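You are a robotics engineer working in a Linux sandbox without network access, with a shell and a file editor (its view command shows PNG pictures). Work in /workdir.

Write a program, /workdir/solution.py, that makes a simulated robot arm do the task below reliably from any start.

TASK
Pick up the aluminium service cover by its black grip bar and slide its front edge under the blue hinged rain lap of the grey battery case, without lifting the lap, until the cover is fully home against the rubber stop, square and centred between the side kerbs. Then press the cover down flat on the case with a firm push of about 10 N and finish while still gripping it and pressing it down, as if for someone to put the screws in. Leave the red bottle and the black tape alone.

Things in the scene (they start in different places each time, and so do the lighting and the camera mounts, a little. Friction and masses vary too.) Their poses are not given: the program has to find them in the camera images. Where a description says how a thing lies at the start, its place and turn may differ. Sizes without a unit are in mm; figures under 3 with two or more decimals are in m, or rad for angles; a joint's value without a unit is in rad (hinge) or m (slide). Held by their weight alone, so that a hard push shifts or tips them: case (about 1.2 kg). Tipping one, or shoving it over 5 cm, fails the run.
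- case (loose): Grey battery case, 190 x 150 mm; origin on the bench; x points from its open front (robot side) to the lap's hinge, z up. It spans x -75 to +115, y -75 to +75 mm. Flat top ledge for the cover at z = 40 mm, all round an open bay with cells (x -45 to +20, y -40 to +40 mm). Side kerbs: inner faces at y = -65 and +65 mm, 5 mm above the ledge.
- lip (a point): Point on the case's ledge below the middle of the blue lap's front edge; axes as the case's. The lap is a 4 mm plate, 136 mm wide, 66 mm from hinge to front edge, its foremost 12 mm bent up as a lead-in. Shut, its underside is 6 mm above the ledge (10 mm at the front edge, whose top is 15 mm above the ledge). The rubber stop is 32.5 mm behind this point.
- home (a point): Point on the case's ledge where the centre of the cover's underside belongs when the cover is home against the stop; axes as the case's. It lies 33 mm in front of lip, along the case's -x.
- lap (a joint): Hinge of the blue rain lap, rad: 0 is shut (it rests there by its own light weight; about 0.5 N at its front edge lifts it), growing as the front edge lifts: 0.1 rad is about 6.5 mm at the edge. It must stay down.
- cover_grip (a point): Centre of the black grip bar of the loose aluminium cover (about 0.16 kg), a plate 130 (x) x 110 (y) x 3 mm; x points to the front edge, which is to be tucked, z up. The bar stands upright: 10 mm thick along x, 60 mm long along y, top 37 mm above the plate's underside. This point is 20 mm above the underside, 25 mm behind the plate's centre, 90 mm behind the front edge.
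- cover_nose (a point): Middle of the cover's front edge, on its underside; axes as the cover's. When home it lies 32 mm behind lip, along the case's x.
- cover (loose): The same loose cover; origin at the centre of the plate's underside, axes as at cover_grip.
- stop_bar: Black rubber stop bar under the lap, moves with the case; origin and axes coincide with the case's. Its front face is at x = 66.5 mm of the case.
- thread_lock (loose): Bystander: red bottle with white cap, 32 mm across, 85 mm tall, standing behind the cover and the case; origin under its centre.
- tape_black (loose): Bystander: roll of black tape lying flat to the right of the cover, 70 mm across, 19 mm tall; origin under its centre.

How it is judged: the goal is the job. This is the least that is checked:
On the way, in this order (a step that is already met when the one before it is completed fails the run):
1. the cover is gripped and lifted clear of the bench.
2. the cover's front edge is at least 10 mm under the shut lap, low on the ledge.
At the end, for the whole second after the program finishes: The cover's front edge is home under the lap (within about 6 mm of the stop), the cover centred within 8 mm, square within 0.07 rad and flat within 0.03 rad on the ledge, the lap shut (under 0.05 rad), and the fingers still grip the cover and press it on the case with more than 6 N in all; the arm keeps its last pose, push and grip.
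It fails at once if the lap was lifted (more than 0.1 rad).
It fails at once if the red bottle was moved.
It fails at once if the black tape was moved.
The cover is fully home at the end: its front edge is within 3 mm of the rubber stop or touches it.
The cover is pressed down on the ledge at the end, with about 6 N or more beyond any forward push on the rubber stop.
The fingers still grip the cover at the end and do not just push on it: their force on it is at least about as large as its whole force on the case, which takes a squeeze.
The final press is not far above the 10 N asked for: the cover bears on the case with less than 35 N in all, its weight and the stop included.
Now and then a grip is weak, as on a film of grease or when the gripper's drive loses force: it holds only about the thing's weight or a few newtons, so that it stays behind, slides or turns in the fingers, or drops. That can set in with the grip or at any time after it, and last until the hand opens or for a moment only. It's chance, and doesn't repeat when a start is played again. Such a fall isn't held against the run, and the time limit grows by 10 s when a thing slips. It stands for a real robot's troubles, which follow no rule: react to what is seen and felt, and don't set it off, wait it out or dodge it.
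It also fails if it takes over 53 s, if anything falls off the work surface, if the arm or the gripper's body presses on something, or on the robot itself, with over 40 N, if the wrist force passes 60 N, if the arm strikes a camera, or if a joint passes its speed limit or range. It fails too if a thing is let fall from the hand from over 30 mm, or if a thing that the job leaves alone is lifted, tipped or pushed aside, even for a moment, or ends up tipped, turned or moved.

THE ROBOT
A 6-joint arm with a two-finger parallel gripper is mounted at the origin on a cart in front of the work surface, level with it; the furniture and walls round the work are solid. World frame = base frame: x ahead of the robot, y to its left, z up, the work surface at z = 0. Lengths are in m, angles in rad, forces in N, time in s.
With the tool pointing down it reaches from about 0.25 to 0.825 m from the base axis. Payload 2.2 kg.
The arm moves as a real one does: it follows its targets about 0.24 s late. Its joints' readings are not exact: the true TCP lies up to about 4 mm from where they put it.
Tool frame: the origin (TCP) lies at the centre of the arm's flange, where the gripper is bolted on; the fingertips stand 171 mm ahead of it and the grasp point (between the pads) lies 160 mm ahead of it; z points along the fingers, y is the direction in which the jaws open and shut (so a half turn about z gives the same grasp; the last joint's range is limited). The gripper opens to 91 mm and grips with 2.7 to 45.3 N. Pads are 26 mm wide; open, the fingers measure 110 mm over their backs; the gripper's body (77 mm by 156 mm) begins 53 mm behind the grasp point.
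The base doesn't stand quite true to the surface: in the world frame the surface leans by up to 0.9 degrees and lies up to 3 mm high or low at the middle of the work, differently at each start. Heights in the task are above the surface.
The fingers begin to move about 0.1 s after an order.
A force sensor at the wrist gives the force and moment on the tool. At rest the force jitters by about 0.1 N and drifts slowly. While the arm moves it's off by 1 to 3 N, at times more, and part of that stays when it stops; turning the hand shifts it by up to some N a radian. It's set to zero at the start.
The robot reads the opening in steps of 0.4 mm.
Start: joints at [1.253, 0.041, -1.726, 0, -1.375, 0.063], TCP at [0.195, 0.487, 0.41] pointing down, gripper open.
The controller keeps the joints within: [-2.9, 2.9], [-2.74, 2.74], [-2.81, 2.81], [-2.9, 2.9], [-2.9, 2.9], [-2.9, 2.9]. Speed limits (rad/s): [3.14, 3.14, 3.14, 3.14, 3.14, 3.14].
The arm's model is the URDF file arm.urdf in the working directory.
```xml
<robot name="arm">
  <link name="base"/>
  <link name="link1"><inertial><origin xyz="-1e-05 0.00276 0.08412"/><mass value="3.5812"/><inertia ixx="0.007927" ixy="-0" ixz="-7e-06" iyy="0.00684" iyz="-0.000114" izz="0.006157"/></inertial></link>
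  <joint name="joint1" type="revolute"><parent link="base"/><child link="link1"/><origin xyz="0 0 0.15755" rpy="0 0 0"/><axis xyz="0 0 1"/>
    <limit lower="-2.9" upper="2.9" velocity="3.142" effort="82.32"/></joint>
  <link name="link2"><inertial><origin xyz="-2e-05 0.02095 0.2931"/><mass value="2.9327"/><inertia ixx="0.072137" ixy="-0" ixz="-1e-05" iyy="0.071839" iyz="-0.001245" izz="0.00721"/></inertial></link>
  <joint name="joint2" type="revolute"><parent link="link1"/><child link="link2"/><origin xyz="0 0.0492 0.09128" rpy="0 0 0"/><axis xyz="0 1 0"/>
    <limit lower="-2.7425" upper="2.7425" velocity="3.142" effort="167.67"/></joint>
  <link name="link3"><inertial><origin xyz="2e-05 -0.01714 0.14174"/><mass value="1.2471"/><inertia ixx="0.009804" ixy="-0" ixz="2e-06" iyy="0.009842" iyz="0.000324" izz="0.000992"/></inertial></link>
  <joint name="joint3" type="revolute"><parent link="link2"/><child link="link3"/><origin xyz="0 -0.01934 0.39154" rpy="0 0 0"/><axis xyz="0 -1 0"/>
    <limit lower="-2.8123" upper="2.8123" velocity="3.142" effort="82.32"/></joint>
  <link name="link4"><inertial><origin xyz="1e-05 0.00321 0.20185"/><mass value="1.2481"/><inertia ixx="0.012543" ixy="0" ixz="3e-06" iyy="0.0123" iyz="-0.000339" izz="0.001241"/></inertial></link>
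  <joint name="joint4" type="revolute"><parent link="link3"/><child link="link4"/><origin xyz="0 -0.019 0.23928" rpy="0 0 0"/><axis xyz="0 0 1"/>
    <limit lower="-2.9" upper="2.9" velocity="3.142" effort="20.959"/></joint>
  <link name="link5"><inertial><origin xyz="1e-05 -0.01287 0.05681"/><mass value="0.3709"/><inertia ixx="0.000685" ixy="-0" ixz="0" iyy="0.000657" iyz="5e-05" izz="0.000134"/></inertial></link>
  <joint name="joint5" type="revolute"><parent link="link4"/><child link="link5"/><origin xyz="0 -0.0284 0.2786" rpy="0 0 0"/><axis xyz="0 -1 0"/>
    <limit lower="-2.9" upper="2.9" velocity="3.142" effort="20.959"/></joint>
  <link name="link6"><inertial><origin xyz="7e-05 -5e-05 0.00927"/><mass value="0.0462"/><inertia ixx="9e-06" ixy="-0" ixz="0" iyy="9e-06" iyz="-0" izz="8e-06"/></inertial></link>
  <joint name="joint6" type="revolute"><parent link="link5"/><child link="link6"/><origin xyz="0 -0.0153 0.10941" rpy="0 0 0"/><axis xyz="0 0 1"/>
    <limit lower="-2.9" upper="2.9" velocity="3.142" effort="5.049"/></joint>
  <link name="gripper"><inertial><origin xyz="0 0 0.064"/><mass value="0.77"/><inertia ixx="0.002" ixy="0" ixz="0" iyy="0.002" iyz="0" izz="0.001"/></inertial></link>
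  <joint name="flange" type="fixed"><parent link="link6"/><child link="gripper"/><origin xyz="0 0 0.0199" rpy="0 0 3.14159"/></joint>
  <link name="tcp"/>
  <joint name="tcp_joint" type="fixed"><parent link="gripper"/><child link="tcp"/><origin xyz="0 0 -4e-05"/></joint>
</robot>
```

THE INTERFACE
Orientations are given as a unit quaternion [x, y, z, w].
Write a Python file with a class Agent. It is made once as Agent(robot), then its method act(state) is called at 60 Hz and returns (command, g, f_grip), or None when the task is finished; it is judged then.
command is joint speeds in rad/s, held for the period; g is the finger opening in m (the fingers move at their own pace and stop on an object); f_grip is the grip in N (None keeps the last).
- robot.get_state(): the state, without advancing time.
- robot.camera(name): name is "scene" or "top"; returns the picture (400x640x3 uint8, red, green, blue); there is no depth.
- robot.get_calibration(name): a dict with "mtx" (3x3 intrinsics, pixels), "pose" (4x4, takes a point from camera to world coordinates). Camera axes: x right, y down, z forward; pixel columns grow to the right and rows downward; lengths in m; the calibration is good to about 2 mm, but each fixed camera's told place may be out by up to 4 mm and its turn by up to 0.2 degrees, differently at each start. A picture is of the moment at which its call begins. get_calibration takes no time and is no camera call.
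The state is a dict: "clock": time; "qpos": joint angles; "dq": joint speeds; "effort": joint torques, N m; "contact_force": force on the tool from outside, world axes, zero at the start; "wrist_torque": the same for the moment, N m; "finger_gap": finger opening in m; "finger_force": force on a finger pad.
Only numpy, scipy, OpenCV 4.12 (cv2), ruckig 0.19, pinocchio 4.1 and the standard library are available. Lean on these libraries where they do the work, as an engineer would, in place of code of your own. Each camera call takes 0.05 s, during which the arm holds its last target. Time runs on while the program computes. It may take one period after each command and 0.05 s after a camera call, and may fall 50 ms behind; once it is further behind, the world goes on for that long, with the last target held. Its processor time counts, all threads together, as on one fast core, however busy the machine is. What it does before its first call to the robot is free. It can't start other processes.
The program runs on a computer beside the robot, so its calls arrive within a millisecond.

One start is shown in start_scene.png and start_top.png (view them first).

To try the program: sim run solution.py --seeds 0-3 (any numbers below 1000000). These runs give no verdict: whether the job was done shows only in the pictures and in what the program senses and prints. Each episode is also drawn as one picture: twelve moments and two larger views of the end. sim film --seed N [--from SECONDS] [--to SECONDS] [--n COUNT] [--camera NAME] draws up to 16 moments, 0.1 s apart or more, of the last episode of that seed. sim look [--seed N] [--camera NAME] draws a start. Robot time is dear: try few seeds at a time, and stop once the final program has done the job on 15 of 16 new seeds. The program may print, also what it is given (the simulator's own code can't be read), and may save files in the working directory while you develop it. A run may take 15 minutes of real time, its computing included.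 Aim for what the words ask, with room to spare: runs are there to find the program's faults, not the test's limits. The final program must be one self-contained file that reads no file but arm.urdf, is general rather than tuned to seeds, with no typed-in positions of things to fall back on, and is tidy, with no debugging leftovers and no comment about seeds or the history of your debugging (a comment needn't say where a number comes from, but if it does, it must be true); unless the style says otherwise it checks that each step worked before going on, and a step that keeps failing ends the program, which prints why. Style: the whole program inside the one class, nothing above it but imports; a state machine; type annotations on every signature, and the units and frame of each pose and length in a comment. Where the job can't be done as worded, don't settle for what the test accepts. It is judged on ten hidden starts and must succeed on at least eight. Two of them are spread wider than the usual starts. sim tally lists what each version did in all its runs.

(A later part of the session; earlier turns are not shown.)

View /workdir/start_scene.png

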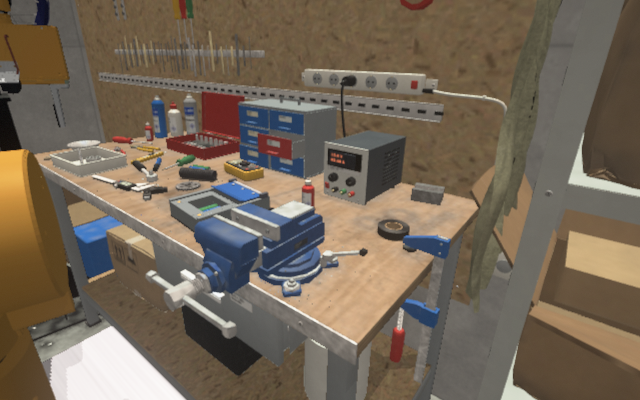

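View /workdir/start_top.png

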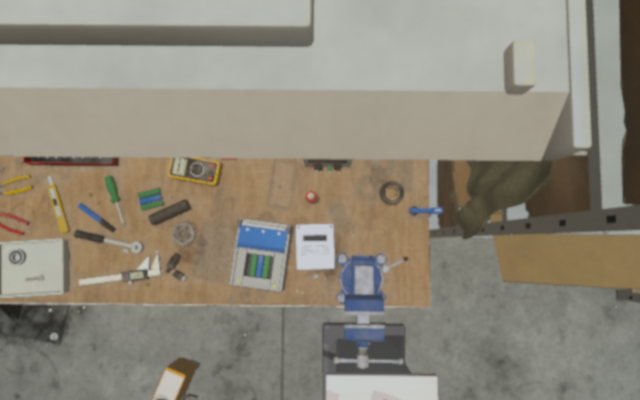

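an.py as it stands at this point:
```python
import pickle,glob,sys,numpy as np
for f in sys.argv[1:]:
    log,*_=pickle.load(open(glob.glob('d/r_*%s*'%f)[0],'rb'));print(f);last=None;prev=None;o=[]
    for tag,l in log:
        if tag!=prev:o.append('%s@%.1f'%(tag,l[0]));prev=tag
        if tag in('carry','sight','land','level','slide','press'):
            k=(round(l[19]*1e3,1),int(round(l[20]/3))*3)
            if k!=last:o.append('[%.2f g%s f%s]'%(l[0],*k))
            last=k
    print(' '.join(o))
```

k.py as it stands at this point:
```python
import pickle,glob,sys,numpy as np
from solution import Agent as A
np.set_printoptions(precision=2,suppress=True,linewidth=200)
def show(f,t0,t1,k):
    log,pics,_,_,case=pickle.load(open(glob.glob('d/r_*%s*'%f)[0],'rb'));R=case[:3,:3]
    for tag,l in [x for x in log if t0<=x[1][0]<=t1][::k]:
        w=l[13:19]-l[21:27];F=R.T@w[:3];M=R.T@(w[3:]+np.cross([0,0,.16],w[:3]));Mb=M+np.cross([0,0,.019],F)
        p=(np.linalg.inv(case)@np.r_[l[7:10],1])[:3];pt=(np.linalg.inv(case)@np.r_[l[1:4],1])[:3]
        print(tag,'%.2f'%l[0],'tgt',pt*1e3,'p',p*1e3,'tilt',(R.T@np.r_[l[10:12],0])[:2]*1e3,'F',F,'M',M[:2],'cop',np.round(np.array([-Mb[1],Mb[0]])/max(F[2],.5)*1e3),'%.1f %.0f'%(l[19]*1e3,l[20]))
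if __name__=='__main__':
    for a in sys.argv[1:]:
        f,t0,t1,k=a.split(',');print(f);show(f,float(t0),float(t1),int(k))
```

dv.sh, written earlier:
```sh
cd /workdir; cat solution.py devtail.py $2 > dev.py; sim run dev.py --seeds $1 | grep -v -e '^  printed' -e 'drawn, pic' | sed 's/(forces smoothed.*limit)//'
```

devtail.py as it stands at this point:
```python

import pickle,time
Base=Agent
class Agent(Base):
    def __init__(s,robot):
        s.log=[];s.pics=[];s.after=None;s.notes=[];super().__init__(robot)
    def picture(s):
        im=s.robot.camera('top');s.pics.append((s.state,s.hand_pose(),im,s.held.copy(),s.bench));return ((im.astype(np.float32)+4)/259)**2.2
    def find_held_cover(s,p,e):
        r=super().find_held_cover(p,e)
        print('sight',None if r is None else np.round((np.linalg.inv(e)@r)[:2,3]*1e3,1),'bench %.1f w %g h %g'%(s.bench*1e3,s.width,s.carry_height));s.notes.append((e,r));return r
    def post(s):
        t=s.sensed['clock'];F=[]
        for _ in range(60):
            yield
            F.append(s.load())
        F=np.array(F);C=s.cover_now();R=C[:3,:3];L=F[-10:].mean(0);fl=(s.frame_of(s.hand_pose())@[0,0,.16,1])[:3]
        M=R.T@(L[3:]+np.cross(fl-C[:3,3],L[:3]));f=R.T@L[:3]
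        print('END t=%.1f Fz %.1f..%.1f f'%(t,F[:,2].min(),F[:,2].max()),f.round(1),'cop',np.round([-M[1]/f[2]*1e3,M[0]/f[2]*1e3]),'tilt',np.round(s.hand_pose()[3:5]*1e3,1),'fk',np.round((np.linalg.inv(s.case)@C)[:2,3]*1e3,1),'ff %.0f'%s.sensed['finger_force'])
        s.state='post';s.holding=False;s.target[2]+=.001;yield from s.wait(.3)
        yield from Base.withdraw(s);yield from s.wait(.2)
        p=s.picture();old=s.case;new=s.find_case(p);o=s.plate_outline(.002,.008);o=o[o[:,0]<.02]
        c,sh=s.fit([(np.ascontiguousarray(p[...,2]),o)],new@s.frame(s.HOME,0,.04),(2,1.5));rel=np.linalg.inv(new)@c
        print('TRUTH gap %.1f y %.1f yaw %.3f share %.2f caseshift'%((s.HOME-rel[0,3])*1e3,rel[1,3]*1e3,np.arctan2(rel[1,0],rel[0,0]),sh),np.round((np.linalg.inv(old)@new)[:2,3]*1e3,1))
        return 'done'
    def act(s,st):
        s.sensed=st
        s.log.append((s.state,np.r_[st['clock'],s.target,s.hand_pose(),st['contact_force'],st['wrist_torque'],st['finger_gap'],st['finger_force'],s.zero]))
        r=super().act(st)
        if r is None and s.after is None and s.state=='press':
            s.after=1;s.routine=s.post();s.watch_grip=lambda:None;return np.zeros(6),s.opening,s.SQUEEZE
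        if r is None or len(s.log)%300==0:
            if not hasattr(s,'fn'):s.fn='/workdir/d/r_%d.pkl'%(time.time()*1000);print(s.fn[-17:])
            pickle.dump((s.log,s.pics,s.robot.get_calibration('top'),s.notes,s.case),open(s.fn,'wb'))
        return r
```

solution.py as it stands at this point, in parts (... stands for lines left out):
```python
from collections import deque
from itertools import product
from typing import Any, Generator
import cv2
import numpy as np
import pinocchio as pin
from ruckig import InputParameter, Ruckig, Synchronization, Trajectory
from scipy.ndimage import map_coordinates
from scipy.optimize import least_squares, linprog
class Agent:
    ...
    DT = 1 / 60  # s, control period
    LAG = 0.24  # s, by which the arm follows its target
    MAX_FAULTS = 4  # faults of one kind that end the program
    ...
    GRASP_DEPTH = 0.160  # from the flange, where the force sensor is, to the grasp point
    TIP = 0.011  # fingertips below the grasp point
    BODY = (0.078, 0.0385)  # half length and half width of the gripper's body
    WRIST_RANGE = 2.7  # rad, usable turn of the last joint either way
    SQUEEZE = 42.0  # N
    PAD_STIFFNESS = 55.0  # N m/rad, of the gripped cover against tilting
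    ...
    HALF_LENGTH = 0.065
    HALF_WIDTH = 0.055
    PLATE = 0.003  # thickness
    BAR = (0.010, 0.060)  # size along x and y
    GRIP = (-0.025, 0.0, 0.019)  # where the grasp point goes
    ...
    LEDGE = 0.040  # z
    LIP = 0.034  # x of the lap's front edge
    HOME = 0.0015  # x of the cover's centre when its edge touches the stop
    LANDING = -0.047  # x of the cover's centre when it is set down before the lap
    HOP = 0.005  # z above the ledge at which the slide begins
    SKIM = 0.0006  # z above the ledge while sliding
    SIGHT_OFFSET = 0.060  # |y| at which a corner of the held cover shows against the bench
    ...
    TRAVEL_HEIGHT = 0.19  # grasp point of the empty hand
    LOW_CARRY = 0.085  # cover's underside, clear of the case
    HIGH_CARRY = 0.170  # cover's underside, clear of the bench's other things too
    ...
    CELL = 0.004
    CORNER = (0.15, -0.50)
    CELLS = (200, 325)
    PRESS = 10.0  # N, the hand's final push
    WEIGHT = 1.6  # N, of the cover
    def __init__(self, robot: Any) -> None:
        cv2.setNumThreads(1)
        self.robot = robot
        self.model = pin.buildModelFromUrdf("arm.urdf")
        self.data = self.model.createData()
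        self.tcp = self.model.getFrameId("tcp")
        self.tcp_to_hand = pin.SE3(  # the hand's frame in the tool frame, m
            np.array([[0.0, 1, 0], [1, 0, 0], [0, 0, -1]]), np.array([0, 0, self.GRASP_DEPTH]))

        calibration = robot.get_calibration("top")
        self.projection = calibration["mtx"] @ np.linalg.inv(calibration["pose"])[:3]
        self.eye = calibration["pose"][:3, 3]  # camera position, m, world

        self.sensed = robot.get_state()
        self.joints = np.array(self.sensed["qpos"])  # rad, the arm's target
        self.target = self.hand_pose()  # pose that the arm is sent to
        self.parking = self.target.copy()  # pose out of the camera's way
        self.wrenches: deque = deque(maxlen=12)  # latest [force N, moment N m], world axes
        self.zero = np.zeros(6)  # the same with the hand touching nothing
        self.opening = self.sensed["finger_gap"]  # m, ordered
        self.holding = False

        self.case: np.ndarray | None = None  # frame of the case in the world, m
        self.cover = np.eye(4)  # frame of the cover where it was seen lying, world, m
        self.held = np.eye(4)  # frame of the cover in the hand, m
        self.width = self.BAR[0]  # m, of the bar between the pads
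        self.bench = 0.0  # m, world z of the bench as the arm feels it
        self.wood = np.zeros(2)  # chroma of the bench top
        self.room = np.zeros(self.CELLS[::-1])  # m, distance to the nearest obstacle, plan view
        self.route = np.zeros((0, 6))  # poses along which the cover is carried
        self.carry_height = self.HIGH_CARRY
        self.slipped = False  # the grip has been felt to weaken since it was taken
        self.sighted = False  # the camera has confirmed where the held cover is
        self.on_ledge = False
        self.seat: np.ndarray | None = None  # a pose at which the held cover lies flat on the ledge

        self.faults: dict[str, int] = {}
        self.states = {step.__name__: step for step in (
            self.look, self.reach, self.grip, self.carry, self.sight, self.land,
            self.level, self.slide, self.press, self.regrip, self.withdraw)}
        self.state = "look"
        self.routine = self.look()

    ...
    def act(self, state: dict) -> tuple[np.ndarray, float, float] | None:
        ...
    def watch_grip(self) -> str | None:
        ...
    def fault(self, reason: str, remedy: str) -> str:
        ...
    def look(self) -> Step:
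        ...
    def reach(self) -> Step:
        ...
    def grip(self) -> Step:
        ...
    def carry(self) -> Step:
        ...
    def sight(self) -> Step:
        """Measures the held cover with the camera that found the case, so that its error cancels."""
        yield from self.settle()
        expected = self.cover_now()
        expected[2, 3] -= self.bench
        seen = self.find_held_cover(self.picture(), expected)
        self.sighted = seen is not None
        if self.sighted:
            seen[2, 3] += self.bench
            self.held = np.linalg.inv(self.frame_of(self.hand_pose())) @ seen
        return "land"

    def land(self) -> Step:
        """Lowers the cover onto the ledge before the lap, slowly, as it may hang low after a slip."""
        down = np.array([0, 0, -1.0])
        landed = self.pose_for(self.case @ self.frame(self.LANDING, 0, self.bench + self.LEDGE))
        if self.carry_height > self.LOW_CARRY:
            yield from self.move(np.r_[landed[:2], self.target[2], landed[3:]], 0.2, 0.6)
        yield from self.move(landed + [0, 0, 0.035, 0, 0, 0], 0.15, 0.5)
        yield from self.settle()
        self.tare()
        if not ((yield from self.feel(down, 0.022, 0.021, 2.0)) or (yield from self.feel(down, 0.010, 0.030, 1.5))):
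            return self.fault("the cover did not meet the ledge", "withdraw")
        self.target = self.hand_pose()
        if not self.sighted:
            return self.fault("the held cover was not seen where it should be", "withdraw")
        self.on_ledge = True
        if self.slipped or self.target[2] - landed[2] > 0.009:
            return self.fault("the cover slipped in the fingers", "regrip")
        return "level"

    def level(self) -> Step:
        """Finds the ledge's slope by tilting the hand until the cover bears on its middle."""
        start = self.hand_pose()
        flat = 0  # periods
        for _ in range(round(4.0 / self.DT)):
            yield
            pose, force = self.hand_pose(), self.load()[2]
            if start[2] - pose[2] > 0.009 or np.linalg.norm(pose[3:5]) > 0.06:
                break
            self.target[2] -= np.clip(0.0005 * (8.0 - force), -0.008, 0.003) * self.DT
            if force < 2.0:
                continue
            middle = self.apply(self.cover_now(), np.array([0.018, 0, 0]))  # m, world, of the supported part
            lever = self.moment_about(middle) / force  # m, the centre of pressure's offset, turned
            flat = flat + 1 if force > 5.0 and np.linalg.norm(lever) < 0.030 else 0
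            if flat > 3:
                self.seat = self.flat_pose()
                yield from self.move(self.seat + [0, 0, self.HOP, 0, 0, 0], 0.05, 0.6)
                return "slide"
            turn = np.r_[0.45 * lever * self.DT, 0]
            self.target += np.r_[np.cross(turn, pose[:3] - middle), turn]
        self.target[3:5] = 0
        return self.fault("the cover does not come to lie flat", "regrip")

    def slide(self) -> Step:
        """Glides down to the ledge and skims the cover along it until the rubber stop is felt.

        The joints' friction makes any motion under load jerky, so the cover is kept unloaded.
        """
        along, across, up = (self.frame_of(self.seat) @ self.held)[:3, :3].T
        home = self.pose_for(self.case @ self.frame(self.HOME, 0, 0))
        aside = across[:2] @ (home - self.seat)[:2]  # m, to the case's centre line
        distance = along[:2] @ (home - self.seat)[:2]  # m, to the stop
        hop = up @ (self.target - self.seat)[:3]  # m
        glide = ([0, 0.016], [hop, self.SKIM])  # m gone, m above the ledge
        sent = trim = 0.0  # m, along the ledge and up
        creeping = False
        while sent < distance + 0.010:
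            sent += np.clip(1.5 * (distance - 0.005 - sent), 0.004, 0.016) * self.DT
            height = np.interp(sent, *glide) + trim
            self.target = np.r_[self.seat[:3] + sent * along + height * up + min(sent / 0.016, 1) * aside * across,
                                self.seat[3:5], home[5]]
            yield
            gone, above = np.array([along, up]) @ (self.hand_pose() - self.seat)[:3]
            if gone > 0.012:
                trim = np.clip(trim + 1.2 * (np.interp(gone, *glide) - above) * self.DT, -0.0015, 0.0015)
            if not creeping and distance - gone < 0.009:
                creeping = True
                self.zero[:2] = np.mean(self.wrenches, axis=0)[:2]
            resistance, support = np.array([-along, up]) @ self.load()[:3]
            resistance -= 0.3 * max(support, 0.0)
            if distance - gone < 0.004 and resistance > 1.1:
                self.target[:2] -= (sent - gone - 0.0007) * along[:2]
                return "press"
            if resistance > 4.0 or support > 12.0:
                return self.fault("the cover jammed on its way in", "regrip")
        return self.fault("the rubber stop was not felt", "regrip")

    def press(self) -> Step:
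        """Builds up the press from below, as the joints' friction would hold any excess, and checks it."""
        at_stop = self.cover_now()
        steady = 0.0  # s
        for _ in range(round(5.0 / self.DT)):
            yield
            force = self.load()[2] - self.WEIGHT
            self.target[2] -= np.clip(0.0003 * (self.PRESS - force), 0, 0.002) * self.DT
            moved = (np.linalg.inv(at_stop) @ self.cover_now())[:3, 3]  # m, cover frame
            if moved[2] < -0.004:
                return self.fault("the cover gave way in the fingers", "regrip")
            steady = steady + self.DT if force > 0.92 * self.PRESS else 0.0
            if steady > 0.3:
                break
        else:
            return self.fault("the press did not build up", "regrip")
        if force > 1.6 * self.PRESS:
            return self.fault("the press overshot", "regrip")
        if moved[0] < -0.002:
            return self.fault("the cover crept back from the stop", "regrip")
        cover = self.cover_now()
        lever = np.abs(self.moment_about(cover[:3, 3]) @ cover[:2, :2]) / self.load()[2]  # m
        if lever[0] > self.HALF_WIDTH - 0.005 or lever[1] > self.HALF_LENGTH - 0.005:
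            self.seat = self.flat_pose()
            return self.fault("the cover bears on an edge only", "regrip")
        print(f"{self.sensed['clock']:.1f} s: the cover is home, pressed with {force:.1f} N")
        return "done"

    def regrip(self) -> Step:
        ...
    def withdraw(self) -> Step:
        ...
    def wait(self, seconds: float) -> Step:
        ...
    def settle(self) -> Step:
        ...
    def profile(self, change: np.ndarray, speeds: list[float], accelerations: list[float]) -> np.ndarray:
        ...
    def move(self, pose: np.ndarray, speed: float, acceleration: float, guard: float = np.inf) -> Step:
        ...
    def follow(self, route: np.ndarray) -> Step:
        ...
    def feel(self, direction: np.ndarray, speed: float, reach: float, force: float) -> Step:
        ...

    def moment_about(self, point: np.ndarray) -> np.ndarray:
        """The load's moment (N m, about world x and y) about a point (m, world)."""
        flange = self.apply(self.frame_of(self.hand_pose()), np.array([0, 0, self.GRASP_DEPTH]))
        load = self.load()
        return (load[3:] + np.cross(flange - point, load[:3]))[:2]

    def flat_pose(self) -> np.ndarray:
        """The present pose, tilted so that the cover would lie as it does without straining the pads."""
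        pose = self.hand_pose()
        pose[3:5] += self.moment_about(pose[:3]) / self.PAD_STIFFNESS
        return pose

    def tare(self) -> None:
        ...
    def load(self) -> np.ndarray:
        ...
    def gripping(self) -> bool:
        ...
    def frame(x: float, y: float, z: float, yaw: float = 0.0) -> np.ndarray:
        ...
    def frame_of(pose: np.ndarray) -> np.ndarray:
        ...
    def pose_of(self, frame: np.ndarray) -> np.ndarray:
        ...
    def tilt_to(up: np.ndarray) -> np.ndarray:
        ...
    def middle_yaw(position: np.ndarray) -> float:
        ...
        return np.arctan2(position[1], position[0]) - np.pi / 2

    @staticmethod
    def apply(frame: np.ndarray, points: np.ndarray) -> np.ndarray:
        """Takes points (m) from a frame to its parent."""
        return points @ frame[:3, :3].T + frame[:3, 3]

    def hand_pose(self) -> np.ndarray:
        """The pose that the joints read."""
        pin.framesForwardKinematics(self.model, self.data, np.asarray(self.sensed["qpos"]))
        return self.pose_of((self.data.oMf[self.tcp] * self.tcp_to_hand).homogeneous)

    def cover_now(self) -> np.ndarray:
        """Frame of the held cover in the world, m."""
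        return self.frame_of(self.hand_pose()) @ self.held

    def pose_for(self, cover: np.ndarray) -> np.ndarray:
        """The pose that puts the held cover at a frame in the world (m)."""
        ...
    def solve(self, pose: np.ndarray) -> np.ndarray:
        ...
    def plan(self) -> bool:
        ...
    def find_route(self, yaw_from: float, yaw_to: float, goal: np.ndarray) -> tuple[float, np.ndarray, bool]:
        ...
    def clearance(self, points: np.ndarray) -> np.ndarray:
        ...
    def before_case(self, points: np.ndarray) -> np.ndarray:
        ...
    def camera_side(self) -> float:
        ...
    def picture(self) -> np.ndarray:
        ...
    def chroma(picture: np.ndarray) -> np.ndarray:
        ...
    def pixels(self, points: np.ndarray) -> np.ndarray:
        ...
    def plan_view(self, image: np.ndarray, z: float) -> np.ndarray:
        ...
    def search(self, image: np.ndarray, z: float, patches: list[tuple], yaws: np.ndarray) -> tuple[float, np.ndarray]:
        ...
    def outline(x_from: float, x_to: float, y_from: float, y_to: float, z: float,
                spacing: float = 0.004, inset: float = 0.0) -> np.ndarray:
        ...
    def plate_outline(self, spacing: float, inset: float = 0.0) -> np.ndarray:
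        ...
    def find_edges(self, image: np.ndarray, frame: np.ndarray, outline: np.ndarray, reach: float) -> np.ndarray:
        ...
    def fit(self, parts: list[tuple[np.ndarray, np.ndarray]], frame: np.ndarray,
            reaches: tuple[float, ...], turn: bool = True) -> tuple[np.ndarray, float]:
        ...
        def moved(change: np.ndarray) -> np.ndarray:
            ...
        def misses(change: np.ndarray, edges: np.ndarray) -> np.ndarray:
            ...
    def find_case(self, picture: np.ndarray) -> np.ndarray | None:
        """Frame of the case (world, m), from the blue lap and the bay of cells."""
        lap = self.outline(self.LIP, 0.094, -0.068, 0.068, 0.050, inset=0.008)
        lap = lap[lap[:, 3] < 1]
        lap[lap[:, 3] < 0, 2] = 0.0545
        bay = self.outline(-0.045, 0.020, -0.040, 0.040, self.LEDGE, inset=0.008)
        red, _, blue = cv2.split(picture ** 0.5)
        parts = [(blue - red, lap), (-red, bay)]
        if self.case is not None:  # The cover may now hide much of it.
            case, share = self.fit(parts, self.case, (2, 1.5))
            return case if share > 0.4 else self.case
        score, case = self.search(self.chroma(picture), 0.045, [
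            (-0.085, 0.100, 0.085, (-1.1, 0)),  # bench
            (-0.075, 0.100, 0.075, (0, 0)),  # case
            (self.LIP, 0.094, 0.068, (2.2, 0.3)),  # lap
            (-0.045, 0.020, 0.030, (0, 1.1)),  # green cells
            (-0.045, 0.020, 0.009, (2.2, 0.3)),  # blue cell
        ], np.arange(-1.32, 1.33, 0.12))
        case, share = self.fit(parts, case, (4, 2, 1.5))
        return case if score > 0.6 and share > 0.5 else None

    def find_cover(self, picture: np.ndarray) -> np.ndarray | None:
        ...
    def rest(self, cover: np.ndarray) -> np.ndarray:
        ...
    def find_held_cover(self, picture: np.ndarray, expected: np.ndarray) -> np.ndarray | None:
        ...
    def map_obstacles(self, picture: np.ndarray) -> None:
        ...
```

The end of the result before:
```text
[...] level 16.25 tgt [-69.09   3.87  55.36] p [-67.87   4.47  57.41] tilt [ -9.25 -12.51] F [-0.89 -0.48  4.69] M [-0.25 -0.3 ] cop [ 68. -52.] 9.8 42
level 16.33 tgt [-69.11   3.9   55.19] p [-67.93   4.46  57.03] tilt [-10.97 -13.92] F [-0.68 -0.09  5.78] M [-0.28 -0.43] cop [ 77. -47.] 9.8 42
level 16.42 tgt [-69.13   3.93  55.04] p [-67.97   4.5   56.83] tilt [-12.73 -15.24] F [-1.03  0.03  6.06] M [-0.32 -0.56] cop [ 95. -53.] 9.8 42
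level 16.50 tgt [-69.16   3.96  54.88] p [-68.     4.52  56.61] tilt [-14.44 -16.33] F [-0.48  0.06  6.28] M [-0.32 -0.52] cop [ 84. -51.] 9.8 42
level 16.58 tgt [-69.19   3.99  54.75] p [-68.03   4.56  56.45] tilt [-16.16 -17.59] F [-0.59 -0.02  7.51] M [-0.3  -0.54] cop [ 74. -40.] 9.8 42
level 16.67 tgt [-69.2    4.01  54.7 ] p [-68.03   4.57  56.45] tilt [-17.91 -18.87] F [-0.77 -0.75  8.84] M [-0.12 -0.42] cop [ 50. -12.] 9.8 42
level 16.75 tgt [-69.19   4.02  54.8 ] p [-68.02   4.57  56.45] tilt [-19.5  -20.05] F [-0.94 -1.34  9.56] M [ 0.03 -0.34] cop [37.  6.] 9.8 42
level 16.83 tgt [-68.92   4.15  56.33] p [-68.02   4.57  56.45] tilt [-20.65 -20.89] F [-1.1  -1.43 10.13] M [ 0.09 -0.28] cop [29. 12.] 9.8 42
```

```bash
cd /workdir; cat > ed.py <<'E'
s=open('solution.py').read()
def between(a,b,new):
    global s
    i=s.index(a);j=s.index(b,i);s=s[:i]+new+s[j:]
def rep(a,b):
    global s
    assert s.count(a)==1,a;s=s.replace(a,b)
def save():open('solution.py','w').write(s)
E
python3 - <<'E'
exec(open('ed.py').read())
between('        """Finds the ledge\'s slope','        self.target[3:5] = 0\n','''        """Finds the ledge's slope by rolling the cover over its point of contact until it lies flat.

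        It lies flat when the centre of pressure is off the edges of the part that the ledge supports.
        """
        middle, bounds = np.array([0.018, 0]), np.array([0.032, 0.042])  # m, cover frame
        start = self.hand_pose()
        flat = 0  # periods
        for _ in range(round(5.0 / self.DT)):
            yield
            pose, force = self.hand_pose(), self.load()[2]
            if start[2] - pose[2] > 0.009 or np.linalg.norm(pose[3:5]) > 0.06:
                break
            self.target[2] -= np.clip(0.0005 * (10.0 - force), -0.008, 0.004) * self.DT
            if force < 2.5:
                continue
            cover, contact = self.cover_now(), self.centre_of_pressure()
            flat = flat + 1 if force > 6.0 and np.all(np.abs(contact - middle) < bounds) else 0
            if flat > 2:
                self.seat = self.flat_pose()
                yield from self.move(self.seat + [0, 0, self.HOP, 0, 0, 0], 0.05, 0.6)
                return "slide"
            turn = 0.4 * np.cross(cover[:3, :2] @ (contact - middle), [0, 0, 1]) * self.DT  # rad, world
            pivot = self.apply(cover, np.r_[contact, 0])  # m, world
            self.target += np.r_[np.cross(turn, pose[:3] - pivot), turn]
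''')
rep("self.target[:2] -= (sent - gone - 0.0007) * along[:2]","self.target[:3] -= creep * self.LAG * along")
rep("        creeping = False\n","        creep, creeping = 0.004, False  # m/s\n")
rep("(distance - 0.005 - sent), 0.004, 0.016)","(distance - 0.005 - sent), creep, 0.016)")
rep('''        """Builds up the press from below, as the joints' friction would hold any excess, and checks it."""
''','''        """Builds up the press from below, as the joints' friction would hold any excess, and checks it.

        Only the shoulder drives: the other joints stay stuck and so add no push on the stop.
        """
''')
rep('''            self.target[2] -= np.clip(0.0003 * (self.PRESS - force), 0, 0.002) * self.DT
''','''            sink = np.clip(0.00025 * (self.PRESS - force), 0, 0.002) * self.DT  # m
            self.target = self.pose_at(self.joints + [0, sink / np.hypot(*self.target[:2]), 0, 0, 0, 0])
''')
between("        cover = self.cover_now()\n        lever","            self.seat = self.flat_pose()\n            return self.fault(\"the cover bears",'''        if np.any(np.abs(self.centre_of_pressure()) > [self.HALF_LENGTH - 0.005, self.HALF_WIDTH - 0.005]):
''')
rep("    def flat_pose",'''    def centre_of_pressure(self) -> np.ndarray:
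        """Where the load acts on the cover's underside: x and y in m, cover frame."""
        cover = self.cover_now()
        about_x, about_y = self.moment_about(cover[:3, 3]) @ cover[:2, :2]
        return np.array([-about_y, about_x]) / (cover[:3, 2] @ self.load()[:3])

    def flat_pose''')
between("    def hand_pose","    def cover_now",'''    def pose_at(self, joints: np.ndarray) -> np.ndarray:
        """The pose for joint angles (rad)."""
        pin.framesForwardKinematics(self.model, self.data, joints)
        return self.pose_of((self.data.oMf[self.tcp] * self.tcp_to_hand).homogeneous)

    def hand_pose(self) -> np.ndarray:
        """The pose that the joints read."""
        return self.pose_at(np.asarray(self.sensed["qpos"]))

''')
rep('''  # The cover may now hide much of it.
            case, share = self.fit(parts, self.case, (2, 1.5))
            return case if share > 0.4 else self.case''','''  # The cover may now hide the bay, or the lap too.
            case, share = self.fit(parts[:1], self.case, (3, 1.5))
            return case if share > 0.7 else self.case''')
rep('''                self.target[:3] -= creep * self.LAG * along
''','''                self.target[:3] -= creep * self.LAG * along
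                yield
''')
save()
t=open('devtail.py').read()
t=t.replace("s.holding=False;s.target[2]+=.001;yield from s.wait(.3)","s.holding=False;s.target[2]+=.0035;yield from s.wait(.5)")
open('devtail.py','w').write(t)
E
bash dv.sh 2-5
```

```text
seed 2: ran (29.13 s, 0.7 s of it while the program computed)
  peaks : {'wrist_N': 10.98, 'joint_speed': 0.46}
    1799215186113.pkl
    sight [1.7 0.3] bench 2.8 w 0.01 h 0.085
    23.9 s: the cover is home, pressed with 9.5 N
    END t=23.9 Fz 11.1..11.4 f [-2.2 -2.3 11.3] cop [-27.  46.] tilt [  7.5 -12.4] fk [0.5 0.2] ff 42
    TRUTH gap 2.9 y 2.6 yaw -0.010 share 0.99 caseshift [ 1.6 -0.5]
seed 3: ran (38.54 s, 1.07 s of it while the program computed)
  peaks : {'wrist_N': 12.02, 'joint_speed': 0.59}
    1799215185797.pkl
    8.2 s, carry: the cover left the fingers; going to 'withdraw'
    sight [-2.7 -3. ] bench 0.2 w 0.01 h 0.085
    33.3 s: the cover is home, pressed with 9.7 N
    END t=33.3 Fz 11.4..11.7 f [-3.1 -1.5 11.6] cop [-11.  15.] tilt [-16.4 -25.9] fk [ 0.7 -0.1] ff 42
    TRUTH gap 1.6 y 0.1 yaw 0.002 share 0.97 caseshift [0.8 0.2]
seed 4: ran (28.65 s, 0.68 s of it while the program computed)
  peaks : {'wrist_N': 17.37, 'joint_speed': 0.55}
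    1799215188140.pkl
    sight [-5.7 -7.6] bench 6.2 w 0.01 h 0.085
    22.2 s: the cover is home, pressed with 9.6 N
    END t=22.2 Fz 11.2..11.5 f [-3.4 -2.  11.4] cop [-7. 31.] tilt [-6.7  1.3] fk [0.4 0.1] ff 42
    TRUTH gap 2.3 y 0.8 yaw -0.009 share 1.00 caseshift [ 1.5 -0. ]
seed 5: ran (28.23 s, 0.83 s of it while the program computed)
  peaks : {'wrist_N': 15.34, 'joint_speed': 0.47}
    1799215188827.pkl
    sight [-1.2  2. ] bench 2.1 w 0.01 h 0.085
    23.0 s: the cover is home, pressed with 12.9 N
    END t=23.0 Fz 14.3..14.6 f [-3.4 -2.5 14.4] cop [-25.   8.] tilt [-0.4 -9.4] fk [1.6 0.2] ff 42
    TRUTH gap 2.4 y -0.8 yaw -0.015 share 1.00 caseshift [ 1.4 -0.1]
4 run
```

```bash
cd /workdir; python3 an.py 186113 185797 188140 188827; python3 k.py 186113,15.7,17,3 186113,21.4,24,10 188827,19.8,23,10| cut -c1-170
cat > cs.py <<'E'
import pickle,glob,sys,cv2,numpy as np
from solution import Agent as A
ims=[]
for f in sys.argv[1:]:
    log,pics,cal,notes,case=pickle.load(open(glob.glob('d/r_*%s*'%f)[0],'rb'));P=cal['mtx']@np.linalg.inv(cal['pose'])[:3]
    M=case@np.array([[0,-.0005,.125],[-.0005,0,.09],[0,0,.045],[0,0,1]])
    a,b=[cv2.warpPerspective(p[2],P@M,(360,420),flags=cv2.INTER_CUBIC|cv2.WARP_INVERSE_MAP) for p in (pics[0],pics[-1])]
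    g=[cv2.cvtColor(x,cv2.COLOR_RGB2GRAY)[30:130,30:330].astype(np.float32) for x in(a,b)]
    _,W=cv2.findTransformECC(g[0],g[1],np.eye(2,3,dtype=np.float32),cv2.MOTION_TRANSLATION);print(f,'case moved x %.2f y %.2f'%(-W[1,2]*.5,-W[0,2]*.5))
    for y in(-55,55):cv2.line(b,(180+2*y,250),(180+2*y,400),(255,0,0))
    cv2.line(b,(40,377),(320,377),(255,0,0));ims.append(np.vstack([a,b]))
cv2.imwrite('z2.png',np.hstack(ims)[...,::-1])
E
python3 cs.py 186113 185797 188140 188827
```

View /workdir/z2.png

```text
186113
look@0.0 reach@0.8 grip@4.6 carry@7.8 [7.78 g9.8 f42] sight@11.9 land@12.3 level@15.9 slide@16.7 press@21.4 post@24.9
185797
look@0.0 reach@0.8 grip@4.1 carry@7.6 [7.56 g9.8 f42] [7.59 g9.8 f30] [7.61 g9.8 f21] [7.62 g9.8 f15] [7.66 g9.8 f12] [8.11 g9.4 f12] [8.12 g7.5 f0] [8.14 g5.1 f0] [8.16 g3.5 f0] withdraw@8.2 look@10.7 reach@11.1 grip@14.4 carry@17.9 [17.86 g9.8 f42] sight@21.0 land@21.4 level@25.3 slide@26.8 press@31.5 post@34.4
188140
look@0.0 reach@0.8 grip@4.0 carry@6.8 [6.82 g9.8 f42] sight@10.2 land@10.7 level@14.5 slide@15.5 press@20.3 post@23.2
188827
look@0.0 reach@0.9 grip@4.0 carry@7.2 [7.18 g9.8 f42] sight@9.7 land@10.1 level@13.7 slide@14.5 press@19.5 post@24.0
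186113
land 15.70 tgt [-73.68  -0.3   63.59] p [-73.26   0.19  66.69] tilt [ 1.18 -1.1 ] F [0.15 0.31 0.47] M [-0.06  0.02] cop [ -47. -131.] 9.8 42
land 15.75 tgt [-73.68  -0.3   63.09] p [-73.26   0.19  66.18] tilt [ 1.17 -1.09] F [-0.15  0.42  0.32] M [-0.07 -0.03] cop [  60. -161.] 9.8 42
land 15.80 tgt [-73.68  -0.3   62.59] p [-73.25   0.19  65.69] tilt [ 1.18 -1.1 ] F [0.1  0.54 0.56] M [-0.09  0.01] cop [ -22. -183.] 9.8 42
land 15.85 tgt [-73.68  -0.3   62.09] p [-73.24   0.21  65.21] tilt [ 1.21 -1.14] F [-0.48  0.1   1.49] M [-0.01 -0.14] cop [98. -5.] 9.8 42
level 15.90 tgt [-73.16   0.32  65.03] p [-73.11   0.39  64.97] tilt [ 1.68 -1.48] F [-0.16  0.16  2.67] M [ 0.01 -0.17] cop [64.  1.] 9.8 42
level 15.95 tgt [-73.17   0.32  64.83] p [-73.     0.57  64.78] tilt [ 2.15 -1.81] F [-0.17 -0.42  3.65] M [ 0.12 -0.22] cop [61. 35.] 9.8 42
level 16.00 tgt [-73.18   0.31  64.62] p [-72.96   0.61  64.75] tilt [ 2.3 -1.9] F [-0.71 -0.47  3.66] M [ 0.12 -0.31] cop [87. 34.] 9.8 42
level 16.05 tgt [-73.19   0.29  64.38] p [-72.97   0.61  64.75] tilt [ 2.29 -1.89] F [-0.58 -0.4   3.82] M [ 0.12 -0.29] cop [79. 33.] 9.8 42
level 16.10 tgt [-73.2    0.28  64.15] p [-72.96   0.6   64.75] tilt [ 2.29 -1.9 ] F [-0.58 -0.38  3.84] M [ 0.11 -0.29] cop [80. 31.] 9.8 42
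level 16.15 tgt [-73.21   0.27  63.93] p [-72.95   0.63  64.74] tilt [ 2.37 -1.94] F [-1.01 -0.94  3.81] M [ 0.16 -0.31] cop [87. 46.] 9.8 42
level 16.20 tgt [-73.23   0.25  63.67] p [-72.73   0.96  64.73] tilt [ 3.52 -2.7 ] F [-0.32 -0.43  3.  ] M [ 0.1  -0.22] cop [76. 37.] 9.8 42
level 16.25 tgt [-73.24   0.24  63.43] p [-72.68   1.05  64.55] tilt [ 4.13 -3.11] F [-0.43 -0.38  3.88] M [ 0.16 -0.28] cop [75. 42.] 9.8 42
level 16.30 tgt [-73.25   0.23  63.22] p [-72.73   1.02  64.23] tilt [ 4.6  -3.45] F [-0.56 -0.57  6.19] M [ 0.23 -0.38] cop [63. 39.] 9.8 42
level 16.35 tgt [-73.26   0.21  63.06] p [-72.8    1.13  63.99] tilt [ 5.19 -3.9 ] F [-0.31 -1.4   8.15] M [ 0.31 -0.48] cop [59. 41.] 9.8 42
level 16.40 tgt [-73.25   0.22  63.13] p [-72.79   1.21  63.78] tilt [ 5.78 -4.29] F [-0.61 -2.24  9.79] M [ 0.42 -0.45] cop [47. 47.] 9.8 42
level 16.45 tgt [-73.2    0.32  63.77] p [-72.74   1.28  63.67] tilt [ 6.29 -4.65] F [-1.38 -2.8  12.1 ] M [ 0.53 -0.48] cop [42. 48.] 9.8 42
level 16.50 tgt [-73.09   0.54  65.17] p [-72.66   1.4   63.57] tilt [ 6.89 -5.02] F [-1.12 -3.   12.77] M [ 0.59 -0.35] cop [29. 51.] 9.8 42
level 16.55 tgt [-72.96   0.8   66.85] p [-72.64   1.45  63.61] tilt [ 7.49 -5.4 ] F [-0.79 -2.31 10.53] M [ 0.47 -0.34] cop [33. 49.] 9.8 42
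level 16.60 tgt [-72.86   1.02  68.26] p [-72.64   1.46  63.67] tilt [ 8.19 -5.84] F [-0.18 -1.1   7.94] M [ 0.37 -0.35] cop [45. 50.] 9.8 42
level 16.65 tgt [-72.81   1.12  68.9 ] p [-72.75   1.55  63.77] tilt [ 8.94 -6.35] F [1.22 0.25 4.29] M [ 0.2  -0.31] cop [66. 46.] 9.8 42
level 16.70 tgt [-72.8    1.13  68.99] p [-73.13   1.44  63.94] tilt [ 9.03 -6.35] F [0.38 0.42 2.44] M [ 0.09 -0.25] cop [98. 32.] 9.8 42
slide 16.75 tgt [-72.06   1.01  68.78] p [-73.61   1.29  64.23] tilt [ 9.16 -6.37] F [-0.17 -0.03  0.63] M [ 0.02 -0.06] cop [100.  26.] 9.8 42
slide 16.80 tgt [-71.26   0.94  68.57] p [-73.76   1.08  64.68] tilt [ 9.05 -7.3 ] F [-0.43 -0.2  -0.16] M [ 0.01 -0.04] cop [94. 26.] 9.8 42
slide 16.85 tgt [-70.46   0.88  68.36] p [-73.44   1.05  65.41] tilt [ 9.34 -8.87] F [ 0.24 -0.16  0.15] M [0.01 0.05] cop [-114.   36.] 9.8 42
slide 16.90 tgt [-69.65   0.81  68.15] p [-73.14   1.12  66.05] tilt [  9.8  -10.08] F [-0.17 -0.2   0.98] M [ 0.02 -0.02] cop [22. 20.] 9.8 42
slide 16.95 tgt [-68.85   0.74  67.94] p [-72.98   1.13  66.38] tilt [  9.99 -10.69] F [0.13 0.05 0.09] M [-0.02  0.03] cop [-73. -49.] 9.8 42
slide 17.00 tgt [-68.05   0.67  67.73] p [-72.9    1.1   66.43] tilt [  9.88 -10.99] F [ 0.24 -0.1  -0.12] M [0.01 0.05] cop [-118.   24.] 9.8 42
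186113
slide 21.40 tgt [-25.69  -0.3   64.34] p [-26.45   0.13  65.12] tilt [ 11.11 -13.14] F [-1.3  -0.25  0.4 ] M [0.01 0.  ] cop [42. 28.] 9.8 42
press 21.57 tgt [-26.63  -0.36  64.1 ] p [-26.37   0.11  65.08] tilt [ 10.66 -12.77] F [-2.44 -0.69  1.18] M [ 0.02 -0.01] cop [49. 28.] 9.8 42
press 21.73 tgt [-26.68  -0.44  63.77] p [-26.36   0.11  65.09] tilt [ 10.67 -12.78] F [-2.39 -0.52  1.13] M [-0.   -0.01] cop [48.  8.] 9.8 42
press 21.90 tgt [-26.74  -0.52  63.43] p [-26.36   0.11  65.1 ] tilt [ 10.69 -12.79] F [-2.51 -0.69  1.12] M [ 0.02 -0.03] cop [67. 33.] 9.8 42
press 22.07 tgt [-26.8   -0.59  63.1 ] p [-26.4    0.03  64.63] tilt [ 10.19 -12.45] F [-0.79 -0.05  0.86] M [0.06 0.05] cop [-44.  76.] 9.8 42
press 22.23 tgt [-26.86  -0.67  62.77] p [-26.47  -0.11  64.08] tilt [  9.47 -11.95] F [-0.3  -0.05  0.21] M [0.01 0.  ] cop [ 4. 31.] 9.8 42
press 22.40 tgt [-26.92  -0.75  62.44] p [-26.48  -0.15  63.93] tilt [  9.27 -11.83] F [-0.31 -0.24  1.28] M [0.05 0.01] cop [-2. 41.] 9.8 42
press 22.57 tgt [-26.98  -0.83  62.1 ] p [-26.42  -0.19  63.87] tilt [  9.23 -11.73] F [-1.16  0.12  2.87] M [0.16 0.04] cop [-5. 54.] 9.8 42
press 22.73 tgt [-27.04  -0.91  61.79] p [-26.42  -0.2   63.79] tilt [  9.1  -11.66] F [-1.72 -0.67  5.8 ] M [0.25 0.01] cop [ 3. 45.] 9.8 42
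press 22.90 tgt [-27.08  -0.96  61.59] p [-26.41  -0.21  63.73] tilt [  8.99 -11.59] F [-2.02 -1.63  8.29] M [0.38 0.02] cop [ 2. 49.] 9.8 42
press 23.07 tgt [-27.1   -0.99  61.47] p [-26.4   -0.22  63.7 ] tilt [  8.94 -11.56] F [-2.06 -1.73  9.17] M [0.4  0.02] cop [ 2. 47.] 9.8 42
press 23.23 tgt [-27.12  -1.01  61.38] p [-26.41  -0.23  63.67] tilt [  8.89 -11.53] F [-2.06 -2.    9.99] M [0.43 0.05] cop [-1. 47.] 9.8 42
press 23.40 tgt [-27.13  -1.02  61.32] p [-26.42  -0.23  63.66] tilt [  8.86 -11.49] F [-2.2  -2.08 10.41] M [0.43 0.04] cop [ 0. 45.] 9.8 42
press 23.57 tgt [-27.13  -1.03  61.28] p [-26.4   -0.23  63.65] tilt [  8.84 -11.52] F [-2.24 -2.64 10.8 ] M [0.52 0.04] cop [ 0. 53.] 9.8 42
press 23.73 tgt [-27.14  -1.04  61.25] p [-26.4   -0.23  63.65] tilt [  8.85 -11.51] F [-2.14 -2.18 10.94] M [0.46 0.04] cop [-0. 46.] 9.8 42
press 23.90 tgt [-27.14  -1.05  61.22] p [-26.41  -0.23  63.64] tilt [  8.82 -11.51] F [-2.43 -2.41 11.15] M [0.49 0.  ] cop [ 4. 48.] 9.8 42
188827
press 19.80 tgt [-22.66  -2.14  63.77] p [-22.28  -1.67  65.13] tilt [  0.83 -10.45] F [-2.51 -0.62  1.95] M [0.02 0.  ] cop [24. 17.] 9.8 42
press 19.97 tgt [-22.73  -2.21  63.44] p [-22.28  -1.67  65.13] tilt [  0.85 -10.44] F [-2.84 -0.68  1.82] M [ 0.03 -0.04] cop [53. 22.] 9.8 42
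press 20.13 tgt [-22.8   -2.28  63.1 ] p [-22.32  -1.73  64.67] tilt [  0.44 -10.08] F [-1.02  0.17  0.64] M [0.04 0.  ] cop [29. 55.] 9.8 42
press 20.30 tgt [-22.87  -2.35  62.77] p [-22.38  -1.85  64.21] tilt [-0.13 -9.59] F [-0.61 -0.37  1.94] M [ 0.06 -0.  ] cop [ 8. 34.] 9.8 42
press 20.47 tgt [-22.94  -2.42  62.44] p [-22.37  -1.85  64.22] tilt [-0.1 -9.6] F [-0.58 -0.23  1.9 ] M [0.04 0.01] cop [ 2. 26.] 9.8 42
press 20.63 tgt [-23.01  -2.48  62.14] p [-22.36  -1.84  64.18] tilt [-0.21 -9.53] F [-1.32 -1.04  6.33] M [0.11 0.04] cop [-3. 21.] 9.8 42
press 20.80 tgt [-23.05  -2.53  61.93] p [-22.36  -1.84  64.16] tilt [-0.32 -9.44] F [-2.61 -1.84 10.83] M [0.1  0.05] cop [-0. 12.] 9.8 42
press 20.97 tgt [-23.06  -2.53  61.9 ] p [-22.36  -1.84  64.17] tilt [-0.31 -9.46] F [-2.66 -1.77 10.75] M [0.08 0.05] cop [ 0. 11.] 9.8 42
press 21.13 tgt [-23.06  -2.54  61.86] p [-22.36  -1.84  64.17] tilt [-0.33 -9.46] F [-2.56 -2.11 10.94] M [0.14 0.05] cop [-0. 17.] 9.8 42
press 21.30 tgt [-23.07  -2.55  61.83] p [-22.35  -1.85  64.17] tilt [-0.32 -9.45] F [-2.52 -1.87 10.78] M [0.1  0.06] cop [-1. 13.] 9.8 42
press 21.47 tgt [-23.08  -2.55  61.8 ] p [-22.36  -1.84  64.17] tilt [-0.33 -9.45] F [-2.69 -1.68 10.67] M [0.07 0.03] cop [ 2. 10.] 9.8 42
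press 21.63 tgt [-23.08  -2.56  61.77] p [-22.35  -1.85  64.17] tilt [-0.32 -9.45] F [-2.39 -1.89 10.78] M [0.11 0.08] cop [-3. 13.] 9.8 42
press 21.80 tgt [-23.09  -2.57  61.74] p [-22.37  -1.85  64.16] tilt [-0.33 -9.42] F [-2.41 -1.84 10.96] M [0.09 0.07] cop [-3. 11.] 9.8 42
press 21.97 tgt [-23.1   -2.57  61.71] p [-22.36  -1.84  64.16] tilt [-0.31 -9.44] F [-2.56 -2.02 10.91] M [0.13 0.05] cop [-1. 16.] 9.8 42
press 22.13 tgt [-23.1   -2.58  61.67] p [-22.36  -1.84  64.16] tilt [-0.32 -9.44] F [-2.65 -1.97 10.72] M [0.12 0.05] cop [ 0. 15.] 9.8 42
press 22.30 tgt [-23.11  -2.59  61.64] p [-22.36  -1.85  64.16] tilt [-0.33 -9.43] F [-2.51 -1.8  10.76] M [0.1  0.07] cop [-2. 12.] 9.8 42
press 22.47 tgt [-23.12  -2.59  61.61] p [-22.36  -1.85  64.16] tilt [-0.34 -9.44] F [-2.5  -1.77 10.7 ] M [0.09 0.06] cop [-1. 11.] 9.8 42
press 22.63 tgt [-23.12  -2.6   61.58] p [-22.36  -1.84  64.17] tilt [-0.33 -9.44] F [-2.46 -2.03 10.82] M [0.13 0.08] cop [-3. 16.] 9.8 42
press 22.80 tgt [-23.13  -2.61  61.54] p [-22.36  -1.85  64.16] tilt [-0.33 -9.44] F [-2.57 -1.9  10.85] M [0.1  0.06] cop [-1. 13.] 9.8 42
press 22.97 tgt [-23.14  -2.61  61.52] p [-22.35  -1.84  64.15] tilt [-0.4  -9.39] F [-3.62 -2.48 14.43] M [0.09 0.05] cop [1. 9.] 9.8 42
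186113 case moved x -0.00 y 0.00
185797 case moved x 0.01 y -0.01
188140 case moved x -0.00 y 0.01
188827 case moved x 0.01 y 0.01
```

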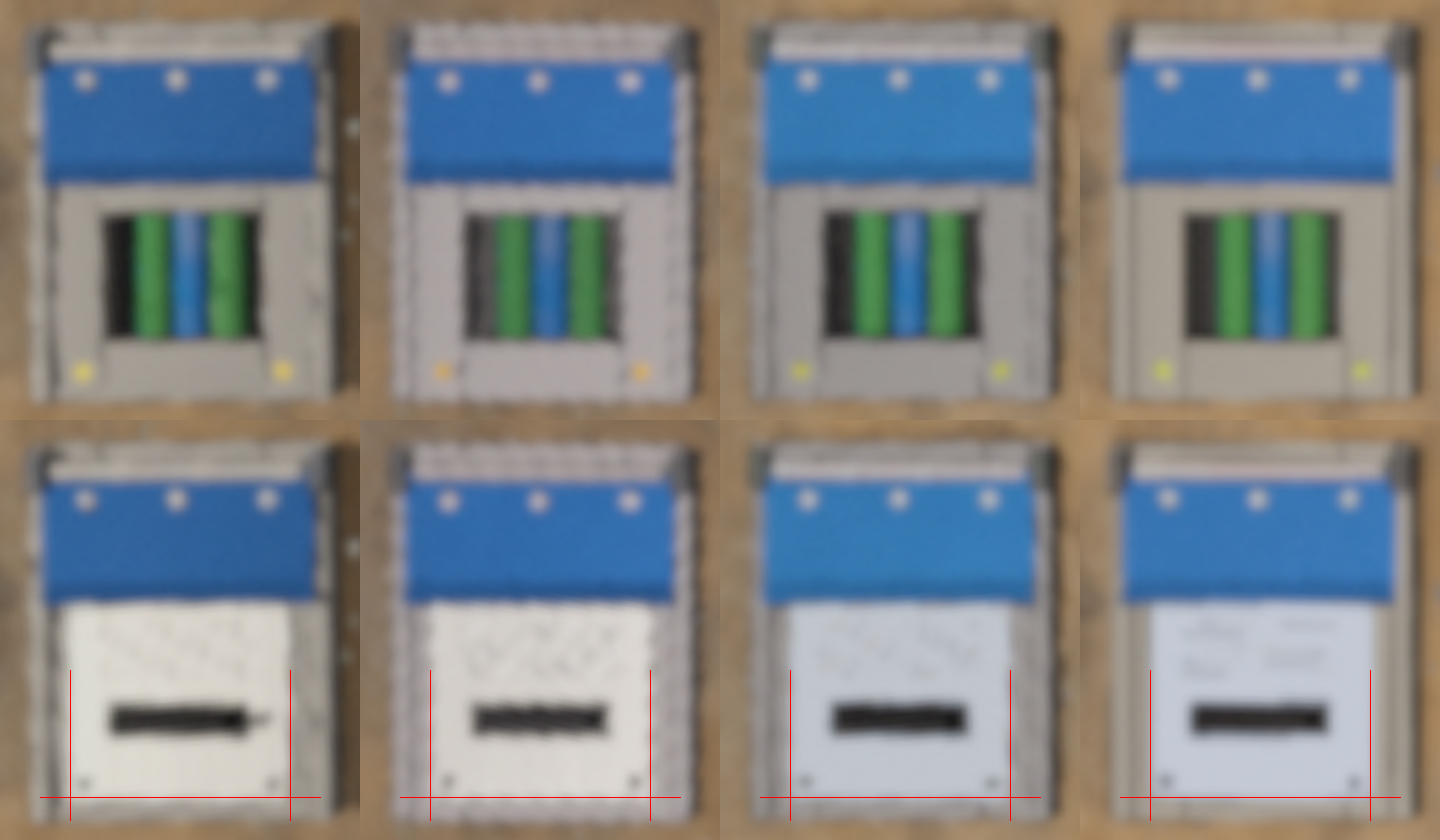

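```bash
cd /workdir; python3 - <<'E'
exec(open('ed.py').read())
rep("np.array([0.018, 0]), np.array([0.032, 0.042])","np.array([0.018, 0]), np.array([0.028, 0.028])")
rep("[self.HALF_LENGTH - 0.005, self.HALF_WIDTH - 0.005]","[self.HALF_LENGTH - 0.010, self.HALF_WIDTH - 0.012]")
rep("0.00025 * (self.PRESS - force)","0.00025 * (1.05 * self.PRESS - force)")
rep("force > 0.92 * self.PRESS","force > 0.9 * self.PRESS")
rep("            return case if share > 0.7 else self.case","            shoved = share > 0.7 and np.linalg.norm((case - self.case)[:3, 3]) > 0.003\n            return case if shoved else self.case")
between("        self.sighted = seen is not None","        return \"land\"",'''        self.sighted = seen is not None
        self.goal = self.case.copy()
        self.goal[2, 3] += self.bench
        if self.sighted:
            self.goal[:2, 3] -= (seen - expected)[:2, 3]
''')
rep("self.pose_for(self.case @ self.frame(self.LANDING, 0, self.bench + self.LEDGE))","self.pose_for(self.goal @ self.frame(self.LANDING, 0, self.LEDGE))")
rep("self.pose_for(self.case @ self.frame(self.HOME, 0, 0))","self.pose_for(self.goal @ self.frame(self.HOME, 0, self.LEDGE))")
rep("        self.cover = np.eye(4) ","        self.goal = np.eye(4)  # the same, corrected for what the camera and the arm disagree by\n        self.cover = np.eye(4) ")
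save()
t=open('devtail.py').read()
t=t.replace("np.linalg.inv(s.case)@C","np.linalg.inv(s.goal)@C").replace("""share %.2f caseshift'%((s.HOME-rel[0,3])*1e3,rel[1,3]*1e3,np.arctan2(rel[1,0],rel[0,0]),sh),np.round((np.linalg.inv(old)@new)[:2,3]*1e3,1))""","""share %.2f caseshift'%((s.HOME-rel[0,3])*1e3,rel[1,3]*1e3,np.arctan2(rel[1,0],rel[0,0]),sh),np.round([-W[1,2]*.5,-W[0,2]*.5],1))""")
t=t.replace("        print('TRUTH","""        M=old@np.array([[0,-.0005,.11],[-.0005,0,.075],[0,0,.05],[0,0,1]]);g=[cv2.warpPerspective(cv2.cvtColor(q[2],cv2.COLOR_RGB2GRAY),s.projection@M,(300,100),flags=cv2.INTER_CUBIC|cv2.WARP_INVERSE_MAP).astype(np.float32) for q in(s.pics[0],s.pics[-1])]
        W=cv2.findTransformECC(g[0],g[1],np.eye(2,3,dtype=np.float32),cv2.MOTION_TRANSLATION)[1]
        print('TRUTH""")
open('devtail.py','w').write(t)
E
bash dv.sh 13,46,83,87,98
```

```text
seed 13: ran (29.65 s, 0.77 s of it while the program computed)
  peaks : {'wrist_N': 15.78, 'joint_speed': 0.52}
    1799215256753.pkl
    sight [-0.6 -1.2] bench 3.1 w 0.01 h 0.085
    23.3 s: the cover is home, pressed with 10.4 N
    END t=23.3 Fz 12.0..12.3 f [-4.1 -3.3 12.1] cop [-25.  24.] tilt [2.3 1.5] fk [0.7 0.2] ff 42
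    TRUTH gap 0.5 y 1.1 yaw -0.002 share 1.00 caseshift [0. 0.]
seed 46: ran (28.92 s, 0.72 s of it while the program computed)
  peaks : {'wrist_N': 18.05, 'joint_speed': 0.43}
    1799215256616.pkl
    sight [ 2.4 -1.2] bench 3.5 w 0.06 h 0.17
    23.5 s: the cover is home, pressed with 10.7 N
    END t=23.5 Fz 12.2..12.5 f [-6.9 -1.1 12.3] cop [-16.   8.] tilt [1.5 3.4] fk [1.8 0.2] ff 42
    TRUTH gap 1.5 y -3.3 yaw 0.023 share 1.00 caseshift [-0. -0.]
seed 83: ran (37.35 s, 0.73 s of it while the program computed)
  peaks : {'wrist_N': 15.21, 'joint_speed': 0.69}
    1799215256640.pkl
    sight [7.3 1. ] bench 4.7 w 0.06 h 0.085
    24.9 s, press: the cover bears on an edge only; going to 'regrip'
    31.4 s: the cover is home, pressed with 9.8 N
    END t=31.4 Fz 10.6..11.7 f [-5.1 -2.7 11.4] cop [-21.  24.] tilt [  4.4 -33.2] fk [3.3 0.7] ff 42
    TRUTH gap -1.5 y 1.0 yaw 0.013 share 0.96 caseshift [1.6 0.9]
seed 87: ran (52.77 s, 0.77 s of it while the program computed)
  peaks : {'wrist_N': 13.98, 'joint_speed': 0.54}
    1799215256556.pkl
    sight [ 2.2 -3.9] bench 0.6 w 0.06 h 0.085
    21.7 s, press: the cover bears on an edge only; going to 'regrip'
    25.9 s, slide: the grip weakened; going to 'regrip'
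    33.6 s, press: the cover gave way in the fingers; going to 'regrip'
    41.0 s, press: the cover gave way in the fingers; going to 'regrip'
    47.3 s: the cover is home, pressed with 9.8 N
    END t=47.3 Fz 10.3..11.6 f [-7.1 -2.7 11.2] cop [-21.   0.] tilt [-4.5 -6.5] fk [ 5.7 -0.5] ff 42
    TRUTH gap -1.4 y -1.2 yaw -0.001 share 1.00 caseshift [ 1.2 -0. ]
seed 98: ran (35.77 s, 0.77 s of it while the program computed)
  peaks : {'wrist_N': 13.75, 'joint_speed': 0.7}
    1799215275494.pkl
    sight [-1.9 -1.9] bench 3.3 w 0.06 h 0.085
    23.1 s, press: the cover bears on an edge only; going to 'regrip'
    29.8 s: the cover is home, pressed with 10.0 N
    END t=29.8 Fz 11.6..12.0 f [-7.4 -4.7 12.1] cop [-30.  11.] tilt [  6.2 -12.9] fk [1.4 0.7] ff 42
    TRUTH gap -1.0 y 0.3 yaw -0.001 share 1.00 caseshift [1.1 1. ]
5 run
```

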